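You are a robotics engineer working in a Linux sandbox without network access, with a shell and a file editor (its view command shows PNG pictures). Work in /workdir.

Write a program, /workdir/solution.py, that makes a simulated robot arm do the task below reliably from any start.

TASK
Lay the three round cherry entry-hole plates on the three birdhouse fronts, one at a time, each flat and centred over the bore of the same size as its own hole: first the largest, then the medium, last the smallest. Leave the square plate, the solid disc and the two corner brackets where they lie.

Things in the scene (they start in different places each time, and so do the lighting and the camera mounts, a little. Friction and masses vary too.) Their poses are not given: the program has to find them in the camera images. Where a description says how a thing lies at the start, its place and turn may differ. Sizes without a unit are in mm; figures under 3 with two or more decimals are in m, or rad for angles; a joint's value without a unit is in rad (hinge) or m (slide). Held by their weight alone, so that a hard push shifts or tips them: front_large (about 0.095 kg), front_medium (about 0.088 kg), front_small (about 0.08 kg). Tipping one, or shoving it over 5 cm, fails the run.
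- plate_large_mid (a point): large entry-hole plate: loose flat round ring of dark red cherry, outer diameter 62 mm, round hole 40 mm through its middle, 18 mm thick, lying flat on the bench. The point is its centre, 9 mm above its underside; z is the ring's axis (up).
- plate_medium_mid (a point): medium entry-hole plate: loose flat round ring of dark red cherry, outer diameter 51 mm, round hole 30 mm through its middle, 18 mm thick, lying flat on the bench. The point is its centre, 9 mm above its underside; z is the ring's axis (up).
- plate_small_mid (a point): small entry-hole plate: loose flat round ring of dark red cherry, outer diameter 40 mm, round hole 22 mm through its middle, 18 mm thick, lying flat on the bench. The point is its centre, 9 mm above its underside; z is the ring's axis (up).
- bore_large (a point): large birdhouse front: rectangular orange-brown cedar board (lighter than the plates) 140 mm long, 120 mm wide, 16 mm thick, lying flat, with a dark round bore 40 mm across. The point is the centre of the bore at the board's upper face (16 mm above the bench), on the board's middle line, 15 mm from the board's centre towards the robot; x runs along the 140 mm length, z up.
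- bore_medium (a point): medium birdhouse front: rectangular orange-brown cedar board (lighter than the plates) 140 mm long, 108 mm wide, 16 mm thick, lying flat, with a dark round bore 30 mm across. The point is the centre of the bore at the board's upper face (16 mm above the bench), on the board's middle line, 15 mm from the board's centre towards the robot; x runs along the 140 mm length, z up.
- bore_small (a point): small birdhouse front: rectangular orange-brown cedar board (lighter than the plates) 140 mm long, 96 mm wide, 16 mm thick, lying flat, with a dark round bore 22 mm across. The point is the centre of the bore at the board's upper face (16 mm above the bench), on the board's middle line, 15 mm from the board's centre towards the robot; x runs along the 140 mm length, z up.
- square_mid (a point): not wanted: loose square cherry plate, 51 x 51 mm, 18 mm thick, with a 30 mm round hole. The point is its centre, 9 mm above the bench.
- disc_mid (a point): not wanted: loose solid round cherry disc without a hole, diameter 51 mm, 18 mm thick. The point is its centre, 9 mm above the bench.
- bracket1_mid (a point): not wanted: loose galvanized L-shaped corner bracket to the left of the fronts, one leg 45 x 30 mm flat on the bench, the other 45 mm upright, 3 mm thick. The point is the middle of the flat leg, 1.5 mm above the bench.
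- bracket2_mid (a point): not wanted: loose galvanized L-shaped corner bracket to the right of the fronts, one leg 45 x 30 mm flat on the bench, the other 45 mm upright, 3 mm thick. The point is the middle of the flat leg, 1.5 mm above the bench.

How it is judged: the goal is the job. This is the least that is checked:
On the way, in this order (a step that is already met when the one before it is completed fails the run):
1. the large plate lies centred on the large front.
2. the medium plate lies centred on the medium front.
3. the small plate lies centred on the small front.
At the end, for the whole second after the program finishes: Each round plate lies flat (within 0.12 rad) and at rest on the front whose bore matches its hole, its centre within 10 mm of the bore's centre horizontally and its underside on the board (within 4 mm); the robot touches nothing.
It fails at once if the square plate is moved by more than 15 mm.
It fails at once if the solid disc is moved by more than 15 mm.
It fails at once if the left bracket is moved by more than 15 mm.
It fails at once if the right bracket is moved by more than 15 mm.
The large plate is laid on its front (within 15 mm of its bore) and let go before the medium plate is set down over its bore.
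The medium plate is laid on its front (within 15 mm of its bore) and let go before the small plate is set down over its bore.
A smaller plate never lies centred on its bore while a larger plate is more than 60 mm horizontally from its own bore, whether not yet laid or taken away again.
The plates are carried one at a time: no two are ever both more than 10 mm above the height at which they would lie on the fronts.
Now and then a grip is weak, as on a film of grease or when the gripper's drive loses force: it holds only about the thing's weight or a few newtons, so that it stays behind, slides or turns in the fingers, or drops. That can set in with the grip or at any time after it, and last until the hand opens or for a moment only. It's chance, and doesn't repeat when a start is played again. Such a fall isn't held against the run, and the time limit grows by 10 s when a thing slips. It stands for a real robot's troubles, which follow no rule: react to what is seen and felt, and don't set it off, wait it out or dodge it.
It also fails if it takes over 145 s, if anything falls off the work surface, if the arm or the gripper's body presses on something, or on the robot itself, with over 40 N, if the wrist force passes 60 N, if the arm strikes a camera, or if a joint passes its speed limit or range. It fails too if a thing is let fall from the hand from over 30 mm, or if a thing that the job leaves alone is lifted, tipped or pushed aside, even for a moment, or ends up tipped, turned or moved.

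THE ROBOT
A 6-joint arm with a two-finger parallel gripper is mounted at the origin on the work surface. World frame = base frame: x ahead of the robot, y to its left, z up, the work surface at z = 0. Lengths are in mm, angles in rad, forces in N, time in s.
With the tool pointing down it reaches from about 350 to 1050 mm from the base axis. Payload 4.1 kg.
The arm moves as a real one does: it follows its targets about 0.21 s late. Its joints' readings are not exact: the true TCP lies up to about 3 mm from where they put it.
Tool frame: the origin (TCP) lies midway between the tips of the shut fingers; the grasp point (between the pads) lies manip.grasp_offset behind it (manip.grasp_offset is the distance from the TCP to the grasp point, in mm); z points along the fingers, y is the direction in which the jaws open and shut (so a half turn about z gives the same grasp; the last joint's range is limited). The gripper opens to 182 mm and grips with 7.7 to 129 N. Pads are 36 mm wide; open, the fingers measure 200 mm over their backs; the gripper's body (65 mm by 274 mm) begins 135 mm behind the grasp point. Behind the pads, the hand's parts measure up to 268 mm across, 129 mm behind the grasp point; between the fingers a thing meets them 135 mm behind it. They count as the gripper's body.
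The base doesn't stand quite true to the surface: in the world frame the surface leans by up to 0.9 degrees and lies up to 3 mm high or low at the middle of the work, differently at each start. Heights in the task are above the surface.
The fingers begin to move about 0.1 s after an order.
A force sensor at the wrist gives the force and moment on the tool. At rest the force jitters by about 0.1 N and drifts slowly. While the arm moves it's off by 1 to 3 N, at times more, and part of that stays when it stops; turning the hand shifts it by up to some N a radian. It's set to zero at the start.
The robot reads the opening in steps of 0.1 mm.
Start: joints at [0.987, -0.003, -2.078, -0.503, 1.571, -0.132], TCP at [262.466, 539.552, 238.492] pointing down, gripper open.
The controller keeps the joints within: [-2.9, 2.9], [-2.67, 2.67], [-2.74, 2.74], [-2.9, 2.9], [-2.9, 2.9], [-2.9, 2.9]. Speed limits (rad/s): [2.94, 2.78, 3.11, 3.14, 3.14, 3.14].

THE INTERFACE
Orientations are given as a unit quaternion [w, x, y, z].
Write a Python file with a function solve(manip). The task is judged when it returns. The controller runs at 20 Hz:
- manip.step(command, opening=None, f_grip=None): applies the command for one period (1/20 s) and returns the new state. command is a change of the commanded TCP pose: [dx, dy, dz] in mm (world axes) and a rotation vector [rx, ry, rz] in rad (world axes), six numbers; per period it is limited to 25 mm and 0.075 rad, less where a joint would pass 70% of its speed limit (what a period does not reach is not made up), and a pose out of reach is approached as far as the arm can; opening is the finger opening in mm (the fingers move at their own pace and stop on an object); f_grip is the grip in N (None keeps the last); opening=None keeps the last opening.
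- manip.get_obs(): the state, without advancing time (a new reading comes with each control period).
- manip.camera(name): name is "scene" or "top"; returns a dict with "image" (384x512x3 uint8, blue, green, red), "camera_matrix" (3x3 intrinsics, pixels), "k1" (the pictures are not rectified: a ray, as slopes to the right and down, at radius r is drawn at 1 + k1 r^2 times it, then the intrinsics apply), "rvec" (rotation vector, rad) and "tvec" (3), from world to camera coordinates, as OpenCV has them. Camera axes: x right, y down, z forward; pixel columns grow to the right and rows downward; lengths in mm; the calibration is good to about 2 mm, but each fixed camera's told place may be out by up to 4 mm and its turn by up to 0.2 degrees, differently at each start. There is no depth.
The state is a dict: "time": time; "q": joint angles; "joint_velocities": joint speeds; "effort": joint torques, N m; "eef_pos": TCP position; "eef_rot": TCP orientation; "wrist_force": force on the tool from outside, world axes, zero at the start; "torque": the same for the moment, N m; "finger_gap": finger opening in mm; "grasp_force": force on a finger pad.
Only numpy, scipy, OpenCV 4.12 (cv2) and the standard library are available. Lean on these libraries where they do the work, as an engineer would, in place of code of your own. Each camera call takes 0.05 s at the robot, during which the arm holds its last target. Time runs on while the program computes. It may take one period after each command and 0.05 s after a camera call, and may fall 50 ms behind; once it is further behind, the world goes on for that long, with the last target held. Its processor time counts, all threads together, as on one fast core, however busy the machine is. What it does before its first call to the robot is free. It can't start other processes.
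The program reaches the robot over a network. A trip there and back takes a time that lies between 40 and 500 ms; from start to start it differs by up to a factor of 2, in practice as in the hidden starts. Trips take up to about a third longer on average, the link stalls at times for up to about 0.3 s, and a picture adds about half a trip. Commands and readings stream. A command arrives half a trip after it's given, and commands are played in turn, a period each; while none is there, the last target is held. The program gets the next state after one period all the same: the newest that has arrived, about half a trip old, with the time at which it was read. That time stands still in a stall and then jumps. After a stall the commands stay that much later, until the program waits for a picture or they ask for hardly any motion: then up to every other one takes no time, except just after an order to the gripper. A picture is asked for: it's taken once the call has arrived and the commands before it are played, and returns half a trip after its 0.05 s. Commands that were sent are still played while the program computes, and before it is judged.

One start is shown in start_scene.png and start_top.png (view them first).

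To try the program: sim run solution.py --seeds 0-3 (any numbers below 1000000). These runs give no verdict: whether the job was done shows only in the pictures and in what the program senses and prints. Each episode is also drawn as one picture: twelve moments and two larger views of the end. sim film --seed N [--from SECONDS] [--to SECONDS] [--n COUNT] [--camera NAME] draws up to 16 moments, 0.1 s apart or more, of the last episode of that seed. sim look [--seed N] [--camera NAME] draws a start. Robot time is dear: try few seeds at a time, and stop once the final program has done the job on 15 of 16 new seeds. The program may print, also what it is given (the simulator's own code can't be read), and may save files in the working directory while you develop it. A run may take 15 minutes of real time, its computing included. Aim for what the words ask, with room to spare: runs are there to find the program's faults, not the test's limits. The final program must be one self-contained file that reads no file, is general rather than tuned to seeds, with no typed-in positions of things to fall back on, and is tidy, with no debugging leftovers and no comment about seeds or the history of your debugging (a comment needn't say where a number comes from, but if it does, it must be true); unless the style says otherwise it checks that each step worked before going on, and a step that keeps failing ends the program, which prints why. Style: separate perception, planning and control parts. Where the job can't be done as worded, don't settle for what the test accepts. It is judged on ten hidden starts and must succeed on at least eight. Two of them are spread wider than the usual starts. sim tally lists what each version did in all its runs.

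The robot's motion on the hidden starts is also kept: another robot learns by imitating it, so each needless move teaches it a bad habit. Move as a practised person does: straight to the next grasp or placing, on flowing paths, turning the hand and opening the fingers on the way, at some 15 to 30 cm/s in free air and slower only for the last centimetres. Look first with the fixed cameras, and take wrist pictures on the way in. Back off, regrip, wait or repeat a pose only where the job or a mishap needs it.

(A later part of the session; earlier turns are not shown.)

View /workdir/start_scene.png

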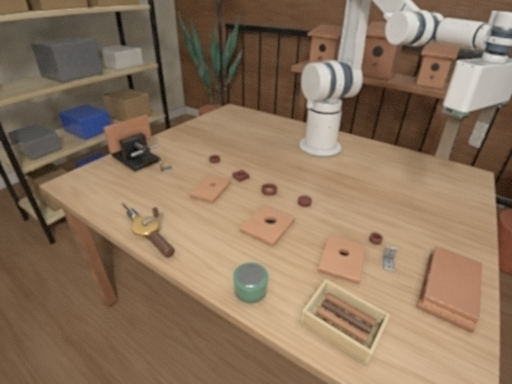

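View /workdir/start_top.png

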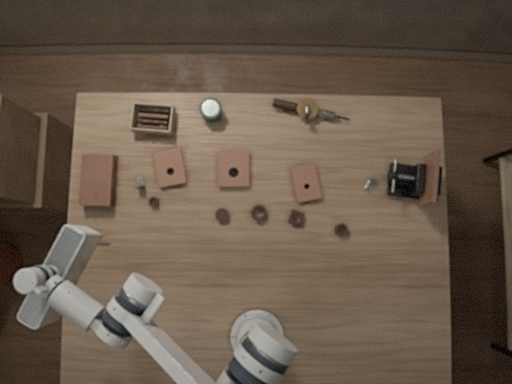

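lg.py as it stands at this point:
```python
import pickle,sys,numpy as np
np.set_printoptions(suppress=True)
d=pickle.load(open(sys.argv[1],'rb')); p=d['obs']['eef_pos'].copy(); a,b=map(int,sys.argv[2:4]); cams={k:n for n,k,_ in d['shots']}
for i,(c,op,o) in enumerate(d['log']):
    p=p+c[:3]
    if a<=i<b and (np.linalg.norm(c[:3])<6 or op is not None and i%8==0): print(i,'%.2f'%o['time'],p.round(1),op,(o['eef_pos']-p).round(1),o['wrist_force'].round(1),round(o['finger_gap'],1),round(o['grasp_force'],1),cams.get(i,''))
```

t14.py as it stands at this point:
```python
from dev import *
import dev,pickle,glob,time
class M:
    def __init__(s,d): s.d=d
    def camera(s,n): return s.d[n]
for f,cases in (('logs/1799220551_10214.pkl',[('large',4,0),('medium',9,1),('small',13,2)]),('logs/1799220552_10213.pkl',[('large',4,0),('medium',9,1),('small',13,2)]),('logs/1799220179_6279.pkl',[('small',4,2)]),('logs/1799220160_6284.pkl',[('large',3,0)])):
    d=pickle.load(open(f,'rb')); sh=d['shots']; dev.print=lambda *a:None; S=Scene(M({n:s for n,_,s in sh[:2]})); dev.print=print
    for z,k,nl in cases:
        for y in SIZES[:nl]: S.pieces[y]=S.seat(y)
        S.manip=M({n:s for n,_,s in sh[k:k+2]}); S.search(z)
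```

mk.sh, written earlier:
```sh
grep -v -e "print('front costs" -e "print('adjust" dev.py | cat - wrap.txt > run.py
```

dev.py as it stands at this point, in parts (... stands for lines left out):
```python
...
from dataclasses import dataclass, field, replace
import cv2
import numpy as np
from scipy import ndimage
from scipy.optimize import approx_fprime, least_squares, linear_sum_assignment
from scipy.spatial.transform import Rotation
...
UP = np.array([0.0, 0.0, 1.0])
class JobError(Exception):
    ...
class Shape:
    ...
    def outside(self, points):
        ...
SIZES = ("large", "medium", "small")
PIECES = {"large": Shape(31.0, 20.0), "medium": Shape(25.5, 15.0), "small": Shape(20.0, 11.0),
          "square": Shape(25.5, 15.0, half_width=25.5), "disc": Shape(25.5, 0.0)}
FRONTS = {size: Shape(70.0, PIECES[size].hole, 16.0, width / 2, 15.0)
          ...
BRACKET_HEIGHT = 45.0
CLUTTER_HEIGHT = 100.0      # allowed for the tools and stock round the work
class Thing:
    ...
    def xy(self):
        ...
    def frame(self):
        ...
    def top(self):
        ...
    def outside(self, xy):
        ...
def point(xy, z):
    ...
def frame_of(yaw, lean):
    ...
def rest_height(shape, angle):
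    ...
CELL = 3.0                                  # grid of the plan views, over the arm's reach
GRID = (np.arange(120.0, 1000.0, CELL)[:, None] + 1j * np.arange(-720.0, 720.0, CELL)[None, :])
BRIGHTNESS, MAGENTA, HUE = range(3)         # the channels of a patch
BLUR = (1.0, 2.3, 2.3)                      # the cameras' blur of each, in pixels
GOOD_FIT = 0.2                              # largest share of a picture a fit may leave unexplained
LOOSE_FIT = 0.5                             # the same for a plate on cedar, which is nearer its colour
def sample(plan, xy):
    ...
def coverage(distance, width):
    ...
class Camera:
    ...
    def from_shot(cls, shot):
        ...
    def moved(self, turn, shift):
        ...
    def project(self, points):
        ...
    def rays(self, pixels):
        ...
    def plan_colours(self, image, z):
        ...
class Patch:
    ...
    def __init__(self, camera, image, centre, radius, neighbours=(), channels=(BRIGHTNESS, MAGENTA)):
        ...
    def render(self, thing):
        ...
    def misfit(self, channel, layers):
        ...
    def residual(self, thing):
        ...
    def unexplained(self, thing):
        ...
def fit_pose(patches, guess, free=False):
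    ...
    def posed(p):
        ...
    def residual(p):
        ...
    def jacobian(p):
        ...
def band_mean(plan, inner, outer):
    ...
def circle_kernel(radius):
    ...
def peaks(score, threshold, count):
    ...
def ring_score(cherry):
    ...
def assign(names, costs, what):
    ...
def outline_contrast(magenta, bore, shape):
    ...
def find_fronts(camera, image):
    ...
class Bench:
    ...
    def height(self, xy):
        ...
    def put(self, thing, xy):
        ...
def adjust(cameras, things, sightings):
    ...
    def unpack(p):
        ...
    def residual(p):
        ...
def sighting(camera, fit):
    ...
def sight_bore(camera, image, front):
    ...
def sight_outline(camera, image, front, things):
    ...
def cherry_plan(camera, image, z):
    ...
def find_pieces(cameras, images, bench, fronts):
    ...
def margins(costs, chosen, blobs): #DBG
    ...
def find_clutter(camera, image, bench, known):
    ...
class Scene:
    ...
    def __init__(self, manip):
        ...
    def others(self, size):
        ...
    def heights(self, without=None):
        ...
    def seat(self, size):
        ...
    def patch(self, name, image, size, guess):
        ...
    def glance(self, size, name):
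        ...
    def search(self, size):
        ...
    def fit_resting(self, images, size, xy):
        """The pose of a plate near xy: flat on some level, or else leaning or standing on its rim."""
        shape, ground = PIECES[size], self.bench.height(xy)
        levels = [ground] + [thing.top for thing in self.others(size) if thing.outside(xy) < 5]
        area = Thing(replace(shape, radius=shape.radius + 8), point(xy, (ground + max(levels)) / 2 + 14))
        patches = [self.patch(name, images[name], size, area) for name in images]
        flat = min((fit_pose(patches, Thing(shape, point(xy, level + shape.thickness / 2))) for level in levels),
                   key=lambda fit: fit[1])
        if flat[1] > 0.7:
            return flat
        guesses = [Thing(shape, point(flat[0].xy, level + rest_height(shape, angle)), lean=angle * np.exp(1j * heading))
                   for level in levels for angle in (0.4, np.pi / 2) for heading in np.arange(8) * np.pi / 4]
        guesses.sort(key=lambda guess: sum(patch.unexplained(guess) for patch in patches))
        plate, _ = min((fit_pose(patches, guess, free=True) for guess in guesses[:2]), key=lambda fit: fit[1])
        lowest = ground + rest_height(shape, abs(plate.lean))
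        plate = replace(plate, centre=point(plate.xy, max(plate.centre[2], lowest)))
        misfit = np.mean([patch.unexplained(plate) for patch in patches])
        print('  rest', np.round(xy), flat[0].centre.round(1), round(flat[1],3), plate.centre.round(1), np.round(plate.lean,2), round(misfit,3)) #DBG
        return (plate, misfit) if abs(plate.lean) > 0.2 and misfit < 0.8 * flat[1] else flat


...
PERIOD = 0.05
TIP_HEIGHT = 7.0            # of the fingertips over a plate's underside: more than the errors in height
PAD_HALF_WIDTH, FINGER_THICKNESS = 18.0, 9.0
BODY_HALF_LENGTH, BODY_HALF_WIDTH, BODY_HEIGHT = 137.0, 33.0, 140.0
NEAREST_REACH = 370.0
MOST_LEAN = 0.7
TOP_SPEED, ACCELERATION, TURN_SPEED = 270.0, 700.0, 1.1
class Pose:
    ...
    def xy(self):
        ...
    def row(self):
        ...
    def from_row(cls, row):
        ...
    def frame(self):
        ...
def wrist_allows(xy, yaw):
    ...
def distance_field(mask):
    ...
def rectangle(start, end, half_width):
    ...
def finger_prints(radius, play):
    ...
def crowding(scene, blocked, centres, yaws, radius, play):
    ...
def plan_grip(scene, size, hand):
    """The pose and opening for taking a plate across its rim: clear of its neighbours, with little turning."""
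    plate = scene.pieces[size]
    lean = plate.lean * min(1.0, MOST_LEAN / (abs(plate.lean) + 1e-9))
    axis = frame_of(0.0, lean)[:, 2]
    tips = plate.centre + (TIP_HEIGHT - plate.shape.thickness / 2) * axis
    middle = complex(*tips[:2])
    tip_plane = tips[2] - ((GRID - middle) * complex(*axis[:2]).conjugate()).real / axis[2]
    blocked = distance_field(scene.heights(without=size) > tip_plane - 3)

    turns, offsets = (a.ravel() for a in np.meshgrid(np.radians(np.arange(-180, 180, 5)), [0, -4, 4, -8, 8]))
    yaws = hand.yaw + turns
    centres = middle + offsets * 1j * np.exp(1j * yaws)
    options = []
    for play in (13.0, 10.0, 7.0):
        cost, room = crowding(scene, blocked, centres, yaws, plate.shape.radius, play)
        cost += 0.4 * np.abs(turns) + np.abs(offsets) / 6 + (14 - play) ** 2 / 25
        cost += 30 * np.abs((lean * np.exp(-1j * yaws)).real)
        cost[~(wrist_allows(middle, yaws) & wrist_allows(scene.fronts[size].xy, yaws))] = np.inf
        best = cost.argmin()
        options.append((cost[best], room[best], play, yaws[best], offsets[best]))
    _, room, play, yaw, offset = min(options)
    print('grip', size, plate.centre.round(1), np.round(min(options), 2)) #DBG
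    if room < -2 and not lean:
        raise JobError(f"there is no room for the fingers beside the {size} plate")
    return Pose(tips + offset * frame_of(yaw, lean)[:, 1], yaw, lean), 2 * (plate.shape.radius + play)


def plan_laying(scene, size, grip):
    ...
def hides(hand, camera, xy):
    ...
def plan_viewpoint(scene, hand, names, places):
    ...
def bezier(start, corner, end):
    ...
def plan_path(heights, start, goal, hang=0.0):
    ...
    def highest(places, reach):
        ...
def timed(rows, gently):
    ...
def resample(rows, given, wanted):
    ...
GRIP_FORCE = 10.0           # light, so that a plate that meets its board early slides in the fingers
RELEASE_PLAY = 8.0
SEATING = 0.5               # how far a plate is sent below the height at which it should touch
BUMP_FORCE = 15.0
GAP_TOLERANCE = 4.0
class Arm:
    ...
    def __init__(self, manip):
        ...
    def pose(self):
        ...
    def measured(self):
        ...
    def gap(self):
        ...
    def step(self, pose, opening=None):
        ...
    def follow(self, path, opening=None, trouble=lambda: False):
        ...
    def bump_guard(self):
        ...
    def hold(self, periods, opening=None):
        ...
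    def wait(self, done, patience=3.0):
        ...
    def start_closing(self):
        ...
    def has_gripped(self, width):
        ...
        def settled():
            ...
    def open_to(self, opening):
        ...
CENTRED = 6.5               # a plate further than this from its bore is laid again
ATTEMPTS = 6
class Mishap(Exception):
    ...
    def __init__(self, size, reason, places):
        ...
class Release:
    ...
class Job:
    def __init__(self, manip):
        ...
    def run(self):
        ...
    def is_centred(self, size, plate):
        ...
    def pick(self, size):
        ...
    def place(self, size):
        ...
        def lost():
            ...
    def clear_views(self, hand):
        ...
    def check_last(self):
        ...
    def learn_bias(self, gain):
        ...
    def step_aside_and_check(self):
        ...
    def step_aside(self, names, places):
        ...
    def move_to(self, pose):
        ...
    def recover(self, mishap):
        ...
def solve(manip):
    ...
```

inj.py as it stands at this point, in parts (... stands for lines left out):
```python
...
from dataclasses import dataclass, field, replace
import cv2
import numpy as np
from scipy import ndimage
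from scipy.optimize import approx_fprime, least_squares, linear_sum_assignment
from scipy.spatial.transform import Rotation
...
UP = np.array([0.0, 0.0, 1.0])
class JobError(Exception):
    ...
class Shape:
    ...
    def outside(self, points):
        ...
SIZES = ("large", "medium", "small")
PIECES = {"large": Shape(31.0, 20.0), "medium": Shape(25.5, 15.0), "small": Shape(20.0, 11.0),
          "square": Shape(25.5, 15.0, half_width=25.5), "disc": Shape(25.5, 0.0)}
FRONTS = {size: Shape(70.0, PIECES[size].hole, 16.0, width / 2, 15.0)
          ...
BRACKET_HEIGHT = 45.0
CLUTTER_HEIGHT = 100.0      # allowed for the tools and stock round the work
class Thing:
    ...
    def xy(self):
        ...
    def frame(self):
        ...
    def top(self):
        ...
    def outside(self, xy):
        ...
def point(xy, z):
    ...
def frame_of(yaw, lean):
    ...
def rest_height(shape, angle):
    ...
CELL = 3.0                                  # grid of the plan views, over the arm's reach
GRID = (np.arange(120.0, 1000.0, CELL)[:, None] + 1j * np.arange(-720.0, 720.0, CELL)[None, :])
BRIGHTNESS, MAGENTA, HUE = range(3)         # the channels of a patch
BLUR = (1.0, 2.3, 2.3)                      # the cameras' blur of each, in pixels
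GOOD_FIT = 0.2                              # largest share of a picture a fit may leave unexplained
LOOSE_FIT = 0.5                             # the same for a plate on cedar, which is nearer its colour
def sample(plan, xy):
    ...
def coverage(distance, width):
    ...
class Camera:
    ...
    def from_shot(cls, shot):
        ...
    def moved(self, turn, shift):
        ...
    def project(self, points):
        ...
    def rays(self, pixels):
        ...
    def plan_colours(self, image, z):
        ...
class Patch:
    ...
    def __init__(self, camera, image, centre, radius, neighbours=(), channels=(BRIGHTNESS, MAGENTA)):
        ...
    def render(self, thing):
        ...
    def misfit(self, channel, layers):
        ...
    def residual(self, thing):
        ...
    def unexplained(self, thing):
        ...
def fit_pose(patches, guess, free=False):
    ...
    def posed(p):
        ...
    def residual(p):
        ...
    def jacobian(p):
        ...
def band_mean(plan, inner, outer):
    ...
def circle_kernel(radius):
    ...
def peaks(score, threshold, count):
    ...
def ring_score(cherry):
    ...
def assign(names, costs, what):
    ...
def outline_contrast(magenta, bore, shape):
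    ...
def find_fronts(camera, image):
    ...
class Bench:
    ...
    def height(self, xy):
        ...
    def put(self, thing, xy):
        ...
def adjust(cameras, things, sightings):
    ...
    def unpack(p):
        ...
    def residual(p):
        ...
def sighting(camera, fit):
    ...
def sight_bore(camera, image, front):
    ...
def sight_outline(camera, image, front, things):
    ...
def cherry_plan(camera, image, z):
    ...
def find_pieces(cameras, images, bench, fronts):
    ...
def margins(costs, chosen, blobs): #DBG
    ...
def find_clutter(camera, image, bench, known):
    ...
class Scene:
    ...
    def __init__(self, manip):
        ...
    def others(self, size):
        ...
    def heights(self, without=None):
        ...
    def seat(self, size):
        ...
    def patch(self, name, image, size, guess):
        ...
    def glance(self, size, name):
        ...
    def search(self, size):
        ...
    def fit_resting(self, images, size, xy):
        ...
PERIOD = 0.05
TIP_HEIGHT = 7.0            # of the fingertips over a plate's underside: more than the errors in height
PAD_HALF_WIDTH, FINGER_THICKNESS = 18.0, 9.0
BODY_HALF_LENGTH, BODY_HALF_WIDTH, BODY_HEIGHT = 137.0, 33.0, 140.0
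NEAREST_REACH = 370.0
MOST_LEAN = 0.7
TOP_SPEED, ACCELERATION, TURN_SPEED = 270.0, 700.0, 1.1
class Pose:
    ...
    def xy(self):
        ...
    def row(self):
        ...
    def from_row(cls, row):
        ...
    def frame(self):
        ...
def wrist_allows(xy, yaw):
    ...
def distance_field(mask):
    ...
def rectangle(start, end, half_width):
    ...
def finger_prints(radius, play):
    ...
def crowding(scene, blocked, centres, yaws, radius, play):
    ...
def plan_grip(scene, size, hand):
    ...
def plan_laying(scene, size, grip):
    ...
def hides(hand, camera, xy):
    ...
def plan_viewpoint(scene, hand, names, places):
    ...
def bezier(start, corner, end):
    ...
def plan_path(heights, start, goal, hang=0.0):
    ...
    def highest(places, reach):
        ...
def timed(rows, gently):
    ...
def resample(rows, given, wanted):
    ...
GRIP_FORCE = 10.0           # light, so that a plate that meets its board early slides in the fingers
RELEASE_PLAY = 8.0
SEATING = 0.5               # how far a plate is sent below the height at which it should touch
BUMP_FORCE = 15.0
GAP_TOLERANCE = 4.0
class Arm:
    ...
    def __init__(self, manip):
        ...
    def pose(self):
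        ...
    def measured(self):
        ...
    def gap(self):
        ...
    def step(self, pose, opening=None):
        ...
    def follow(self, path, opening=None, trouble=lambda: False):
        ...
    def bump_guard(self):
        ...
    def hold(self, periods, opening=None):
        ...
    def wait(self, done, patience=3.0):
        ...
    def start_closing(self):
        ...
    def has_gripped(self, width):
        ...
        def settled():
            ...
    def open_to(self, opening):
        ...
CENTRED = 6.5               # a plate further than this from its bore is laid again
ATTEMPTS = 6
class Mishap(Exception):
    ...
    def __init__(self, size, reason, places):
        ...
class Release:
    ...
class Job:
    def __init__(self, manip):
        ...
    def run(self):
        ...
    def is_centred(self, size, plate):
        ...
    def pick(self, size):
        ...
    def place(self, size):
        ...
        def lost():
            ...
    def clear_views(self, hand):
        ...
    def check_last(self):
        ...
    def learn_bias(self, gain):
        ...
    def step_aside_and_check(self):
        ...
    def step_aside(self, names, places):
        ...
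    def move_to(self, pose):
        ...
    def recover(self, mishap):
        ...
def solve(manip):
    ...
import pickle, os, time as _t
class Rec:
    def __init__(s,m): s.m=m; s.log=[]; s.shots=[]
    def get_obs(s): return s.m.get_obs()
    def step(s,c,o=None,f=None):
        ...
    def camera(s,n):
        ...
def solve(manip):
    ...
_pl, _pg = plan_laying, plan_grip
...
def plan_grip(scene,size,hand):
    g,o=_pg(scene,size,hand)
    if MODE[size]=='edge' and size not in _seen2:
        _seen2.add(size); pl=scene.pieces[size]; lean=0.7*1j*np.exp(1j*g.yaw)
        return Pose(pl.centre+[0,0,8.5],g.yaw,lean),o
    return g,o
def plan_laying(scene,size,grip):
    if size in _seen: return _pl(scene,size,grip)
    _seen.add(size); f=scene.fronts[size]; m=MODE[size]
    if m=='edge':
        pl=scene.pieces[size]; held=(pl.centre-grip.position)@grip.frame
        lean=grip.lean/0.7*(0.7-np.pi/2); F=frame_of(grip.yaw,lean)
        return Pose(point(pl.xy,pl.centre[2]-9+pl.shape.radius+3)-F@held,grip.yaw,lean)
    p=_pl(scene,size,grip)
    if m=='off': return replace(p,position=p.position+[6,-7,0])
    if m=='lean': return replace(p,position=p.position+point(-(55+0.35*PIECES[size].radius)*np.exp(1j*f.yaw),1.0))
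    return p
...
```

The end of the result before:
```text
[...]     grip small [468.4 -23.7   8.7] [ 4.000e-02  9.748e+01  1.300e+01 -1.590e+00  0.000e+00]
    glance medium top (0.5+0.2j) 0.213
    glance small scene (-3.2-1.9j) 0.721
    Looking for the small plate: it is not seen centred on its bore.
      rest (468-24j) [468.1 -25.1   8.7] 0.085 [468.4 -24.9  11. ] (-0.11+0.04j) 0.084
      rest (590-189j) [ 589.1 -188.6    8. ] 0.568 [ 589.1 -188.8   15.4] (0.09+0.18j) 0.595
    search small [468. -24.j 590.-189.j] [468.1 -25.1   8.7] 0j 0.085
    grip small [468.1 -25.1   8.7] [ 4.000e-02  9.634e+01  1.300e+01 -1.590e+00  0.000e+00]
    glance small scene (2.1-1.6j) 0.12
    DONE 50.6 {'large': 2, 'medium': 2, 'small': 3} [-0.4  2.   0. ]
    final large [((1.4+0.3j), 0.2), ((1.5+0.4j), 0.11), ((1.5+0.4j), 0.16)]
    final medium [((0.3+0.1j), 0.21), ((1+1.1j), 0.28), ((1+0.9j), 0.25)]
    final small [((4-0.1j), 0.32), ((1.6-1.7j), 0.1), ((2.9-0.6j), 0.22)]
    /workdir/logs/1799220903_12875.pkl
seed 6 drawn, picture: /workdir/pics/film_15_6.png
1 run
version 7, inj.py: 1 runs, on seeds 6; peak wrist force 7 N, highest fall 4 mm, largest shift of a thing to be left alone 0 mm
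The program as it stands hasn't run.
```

```bash
cd /workdir; sim film --seed 6 --from 5 --to 9.5 --n 12 --camera scene; python3 lg.py logs/1799220903_12875.pkl 75 135 | cut -c1-120 | awk 'NR%2'
```

```text
picture: /workdir/pics/part_0_6.png
75 5.40 [ 522.5 -324.3   42.3] 88.0 [-32.   94.3  47.8] [ 1.3 -1.7 -0.7] 88.0 0.0 
77 5.51 [ 522.5 -324.3   33.8] 88.0 [-24.2  69.2  50.8] [ 1.1 -0.5  2.2] 88.0 0.0 
79 5.58 [ 522.5 -324.3   27.5] 88.0 [-19.3  53.8  53.1] [ 1.1 -1.1  1.7] 88.0 0.0 
81 5.71 [ 522.5 -324.3   22.9] 88.0 [-11.1  26.6  46.9] [ 0.3 -0.9  0.4] 88.0 0.0 
83 5.76 [ 522.5 -324.3   19.4] 88.0 [-9.  18.9 45.4] [-1.5 -1.   0.6] 88.0 0.0 
85 5.88 [ 522.5 -324.3   17.1] 88.0 [-6.4  7.8 34.1] [ 0.7 -0.9 -0.9] 88.0 0.0 
87 5.99 [ 522.5 -324.3   16.3] 88.0 [-5.4  4.4 24.4] [-0.6  0.7 -0.4] 88.0 0.0 
89 6.06 [ 522.5 -324.3   16.3] None [-3.8  3.1 19.5] [-0.5 -0.4 -0. ] 88.0 0.0 
91 6.20 [ 522.5 -324.3   16.3] None [-1.2  1.7 11. ] [-0.8  0.2  0.1] 88.0 0.0 
93 6.29 [ 522.5 -324.3   16.3] None [-0.5  1.2  6.9] [ 0.  -0.1  0.2] 88.0 0.0 
95 6.40 [ 522.5 -324.3   16.3] None [-0.1  1.   3.5] [-0.5  0.1 -0.4] 88.0 0.0 
97 6.50 [ 522.5 -324.3   16.3] None [0.  0.9 1.7] [-0.4 -0.1 -0.6] 88.0 0.0 
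99 6.60 [ 522.5 -324.3   16.3] None [0.3 0.7 1.2] [-0.2 -0.3 -0.4] 84.0 0.0 
101 6.69 [ 522.5 -324.3   16.3] None [0.4 0.7 1.1] [-0.5 -0.4 -0.5] 64.9 0.0 
103 6.79 [ 522.5 -324.3   17.2] None [0.5 0.6 0.2] [-0.2 -0.1  0.5] 60.3 9.8 
105 6.88 [ 522.5 -324.3   24.1] None [ 0.6  0.6 -6.8] [-0.6  0.2  1.1] 60.3 9.8 
108 7.06 [ 522.4 -324.4   40.4] None [  0.6   0.7 -23.3] [ 0.1 -0.1  0.1] 29.7 0.0 
110 7.14 [ 522.4 -324.4   44.3] None [  0.5   0.7 -27.3] [-0.2 -0.1 -0.3] 5.3 0.0 
112 7.25 [ 522.4 -324.4   45. ] None [  0.5   0.7 -28. ] [-0.3 -0.1 -0.3] 0.5 0.0 
114 7.33 [ 522.4 -324.4   45. ] None [  0.6   0.7 -27.9] [-0.6  0.6 -1.5] 0.5 0.0 
116 7.46 [ 522.4 -324.4   48.5] None [  1.   -1.5 -23.2] [-0.7  0.1 -2.4] 0.5 0.0 
130 8.16 [ 455.5 -352.1  116.1] None [ 64.9  28.3 -51. ] [ 1.3  1.6 -0.2] 0.5 0.0 
132 8.26 [ 449.4 -354.7  119.2] None [ 64.2  28.  -40.7] [ 2.2  1.5 -1.9] 0.5 0.0 
134 8.34 [ 448.5 -355.   119.7] None [ 56.3  24.3 -31.4] [-0.   0.2  1.2] 0.5 0.0
```

```bash
cd /workdir; python3 - <<'E'
s=open('dev.py').read()
def rep(a,b):
    global s
    assert s.count(a)==1,(a,s.count(a)); s=s.replace(a,b)
rep('''        return (plate, misfit) if abs(plate.lean) > 0.2 and misfit < 0.8 * flat[1] else flat
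''','''        no_room = any(thing.top > flat[0].centre[2] and thing.outside(flat[0].xy) < shape.radius - 2.5
                      for thing in self.others(size))
        return (plate, misfit) if abs(plate.lean) > 0.2 and misfit < (1.3 if no_room else 0.8) * flat[1] else flat
''')
open('dev.py','w').write(s)
s=open('inj.txt').read()
s=s.replace('lean=0.7*1j','lean=0.6*1j').replace('[0,0,8.5]','[0,0,5.0]').replace('grip.lean/0.7*(0.7-np.pi/2)','grip.lean/0.6*(0.6-np.pi/2)').replace('pl.shape.radius+3','pl.shape.radius+1')
open('inj.txt','w').write(s)
E
OMP_NUM_THREADS=1 python3 t14.py | grep search;  sh mk.sh; (cat run.py inj.txt; echo "MODE=dict(large='edge',medium='',small='edge')") > inj.py; sim run inj.py --seeds 6 | tee out.txt; sim tally | tail -2
```

```text
search large [555.-318.j 533.+194.j] [ 557.  -317.1   20.8] (-0.32+0.11j) 0.096
search medium [600.+336.j 429.  +2.j] [594.  332.8  26.5] 0j 0.253
search small [582. +48.j 446.+400.j] [582.6  47.3   9.4] 0j 0.067
search large [573.-213.j 349.-373.j] [ 574.7 -215.    19.5] (-0.43-0.04j) 0.13
search medium [540. +21.j 678.-552.j 434.+445.j] [536.5  24.9  25. ] 0j 0.126
search small [573.+234.j 449.-158.j] [571.3 234.6  10.3] 0j 0.116
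search small [414.+54.j] [413.8  52.5   8.4] 0j 0.116
search large [561.-120.j 505.+114.j] [ 558.6 -117.    23.7] 0j 0.174
seed 6: stopped at 8.97 s: the arm or the gripper's body pressed on something with over 40 N (gripper body/arm wrist3 on vise_c7) (8.97 s, 0.53 s of it while the program computed)
  peaks (forces smoothed over 0.04 s; joint_speed as a share of its limit): {'wrist_N': 41.2, 'joint_speed': 0.36}
  printed:
    margins {'large': ((522-324j), 2.44, 0.138), 'medium': ((432-126j), 2.05, 0.072), 'small': ((465-24j), 1.92, 0.087), 'square': ((522+168j), 2.1, 0.081), 'disc': ((363+402j), 1.92, 0.046)}
    grip large [ 522.5 -324.3    7.8] [ 4.000e-02  5.507e+01  1.300e+01 -4.500e-01  0.000e+00]
    /workdir/logs/1799220972_14768.pkl
seed 6 drawn, picture: /workdir/pics/film_16_6.png
1 run
version 8, inj.py: 1 runs, on seeds 6; peak wrist force 41 N, highest fall 0 mm, largest shift of a thing to be left alone 0 mm
The program as it stands hasn't run.
```

```bash
cd /workdir; python3 - <<'E'
s=open('dev.py').read()
def rep(a,b):
    global s
    assert s.count(a)==1,(a,s.count(a)); s=s.replace(a,b)
rep('''    lean = plate.lean * min(1.0, MOST_LEAN / (abs(plate.lean) + 1e-9))
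''','''    heading = np.exp(1j * np.angle(plate.lean))
    overhung = plate.xy + heading * rectangle(60, 220, BODY_HALF_LENGTH)
    cramped = np.any(sample(scene.clutter, overhung) > BRACKET_HEIGHT)
    lean = heading * min(abs(plate.lean), MOST_LEAN / 2 if cramped else MOST_LEAN)
''')
open('dev.py','w').write(s)
s=open('inj.txt').read()
s=s.replace('lean=0.6*1j','lean=-0.6*1j')
open('inj.txt','w').write(s)
E
sh mk.sh; (cat run.py inj.txt; echo "MODE=dict(large='',medium='edge',small='edge')") > inj.py; sim run inj.py --seeds 6 | tee out.txt; sim tally | tail -2
```

```text
seed 6: stopped at 29.26 s: the force at the wrist passed 60 N (29.26 s, 0.68 s of it while the program computed)
  peaks (forces smoothed over 0.04 s; joint_speed as a share of its limit): {'wrist_N': 61.53, 'joint_speed': 0.34}
  printed:
    margins {'large': ((522-324j), 2.44, 0.138), 'medium': ((432-126j), 2.05, 0.072), 'small': ((465-24j), 1.92, 0.087), 'square': ((522+168j), 2.1, 0.081), 'disc': ((363+402j), 1.92, 0.046)}
    grip large [ 522.5 -324.3    7.8] [ 4.000e-02  5.507e+01  1.300e+01 -4.500e-01  0.000e+00]
    grip medium [ 435.4 -124.9    8.5] [ 4.000e-02  4.996e+01  1.300e+01 -4.500e-01  0.000e+00]
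    glance large top (4.5+1.9j) 0.182
    grip small [468.4 -23.7   8.7] [ 4.000e-02  9.913e+01  1.300e+01 -4.500e-01  0.000e+00]
    glance medium scene (6.8+0.7j) 0.644
    Looking for the medium plate: it is not seen centred on its bore.
      rest (432-135j) [ 432.4 -134.7    8.5] 0.521 [ 432.9 -134.9   26.4] (-1.11-1.12j) 0.317
      rest (529+349j) [529.  347.8   9.6] 0.579 [528.8 347.5  17.4] (0.2-0.11j) 0.616
    search medium [432.-135.j 529.+349.j] [ 432.9 -134.9   26.4] (-1.11-1.12j) 0.317
    grip medium [ 432.9 -134.9   26.4] [ 1.58 11.09 13.   -0.8   4.  ]
    grip small [468.4 -23.7   8.7] [ 4.000e-02  9.752e+01  1.300e+01 -8.000e-01  0.000e+00]
    /workdir/logs/1799221089_15356.pkl
seed 6 drawn, picture: /workdir/pics/film_17_6.png
1 run
version 9, inj.py: 1 runs, on seeds 6; peak wrist force 62 N, highest fall 5 mm, largest shift of a thing to be left alone 0 mm
The program as it stands hasn't run.
```

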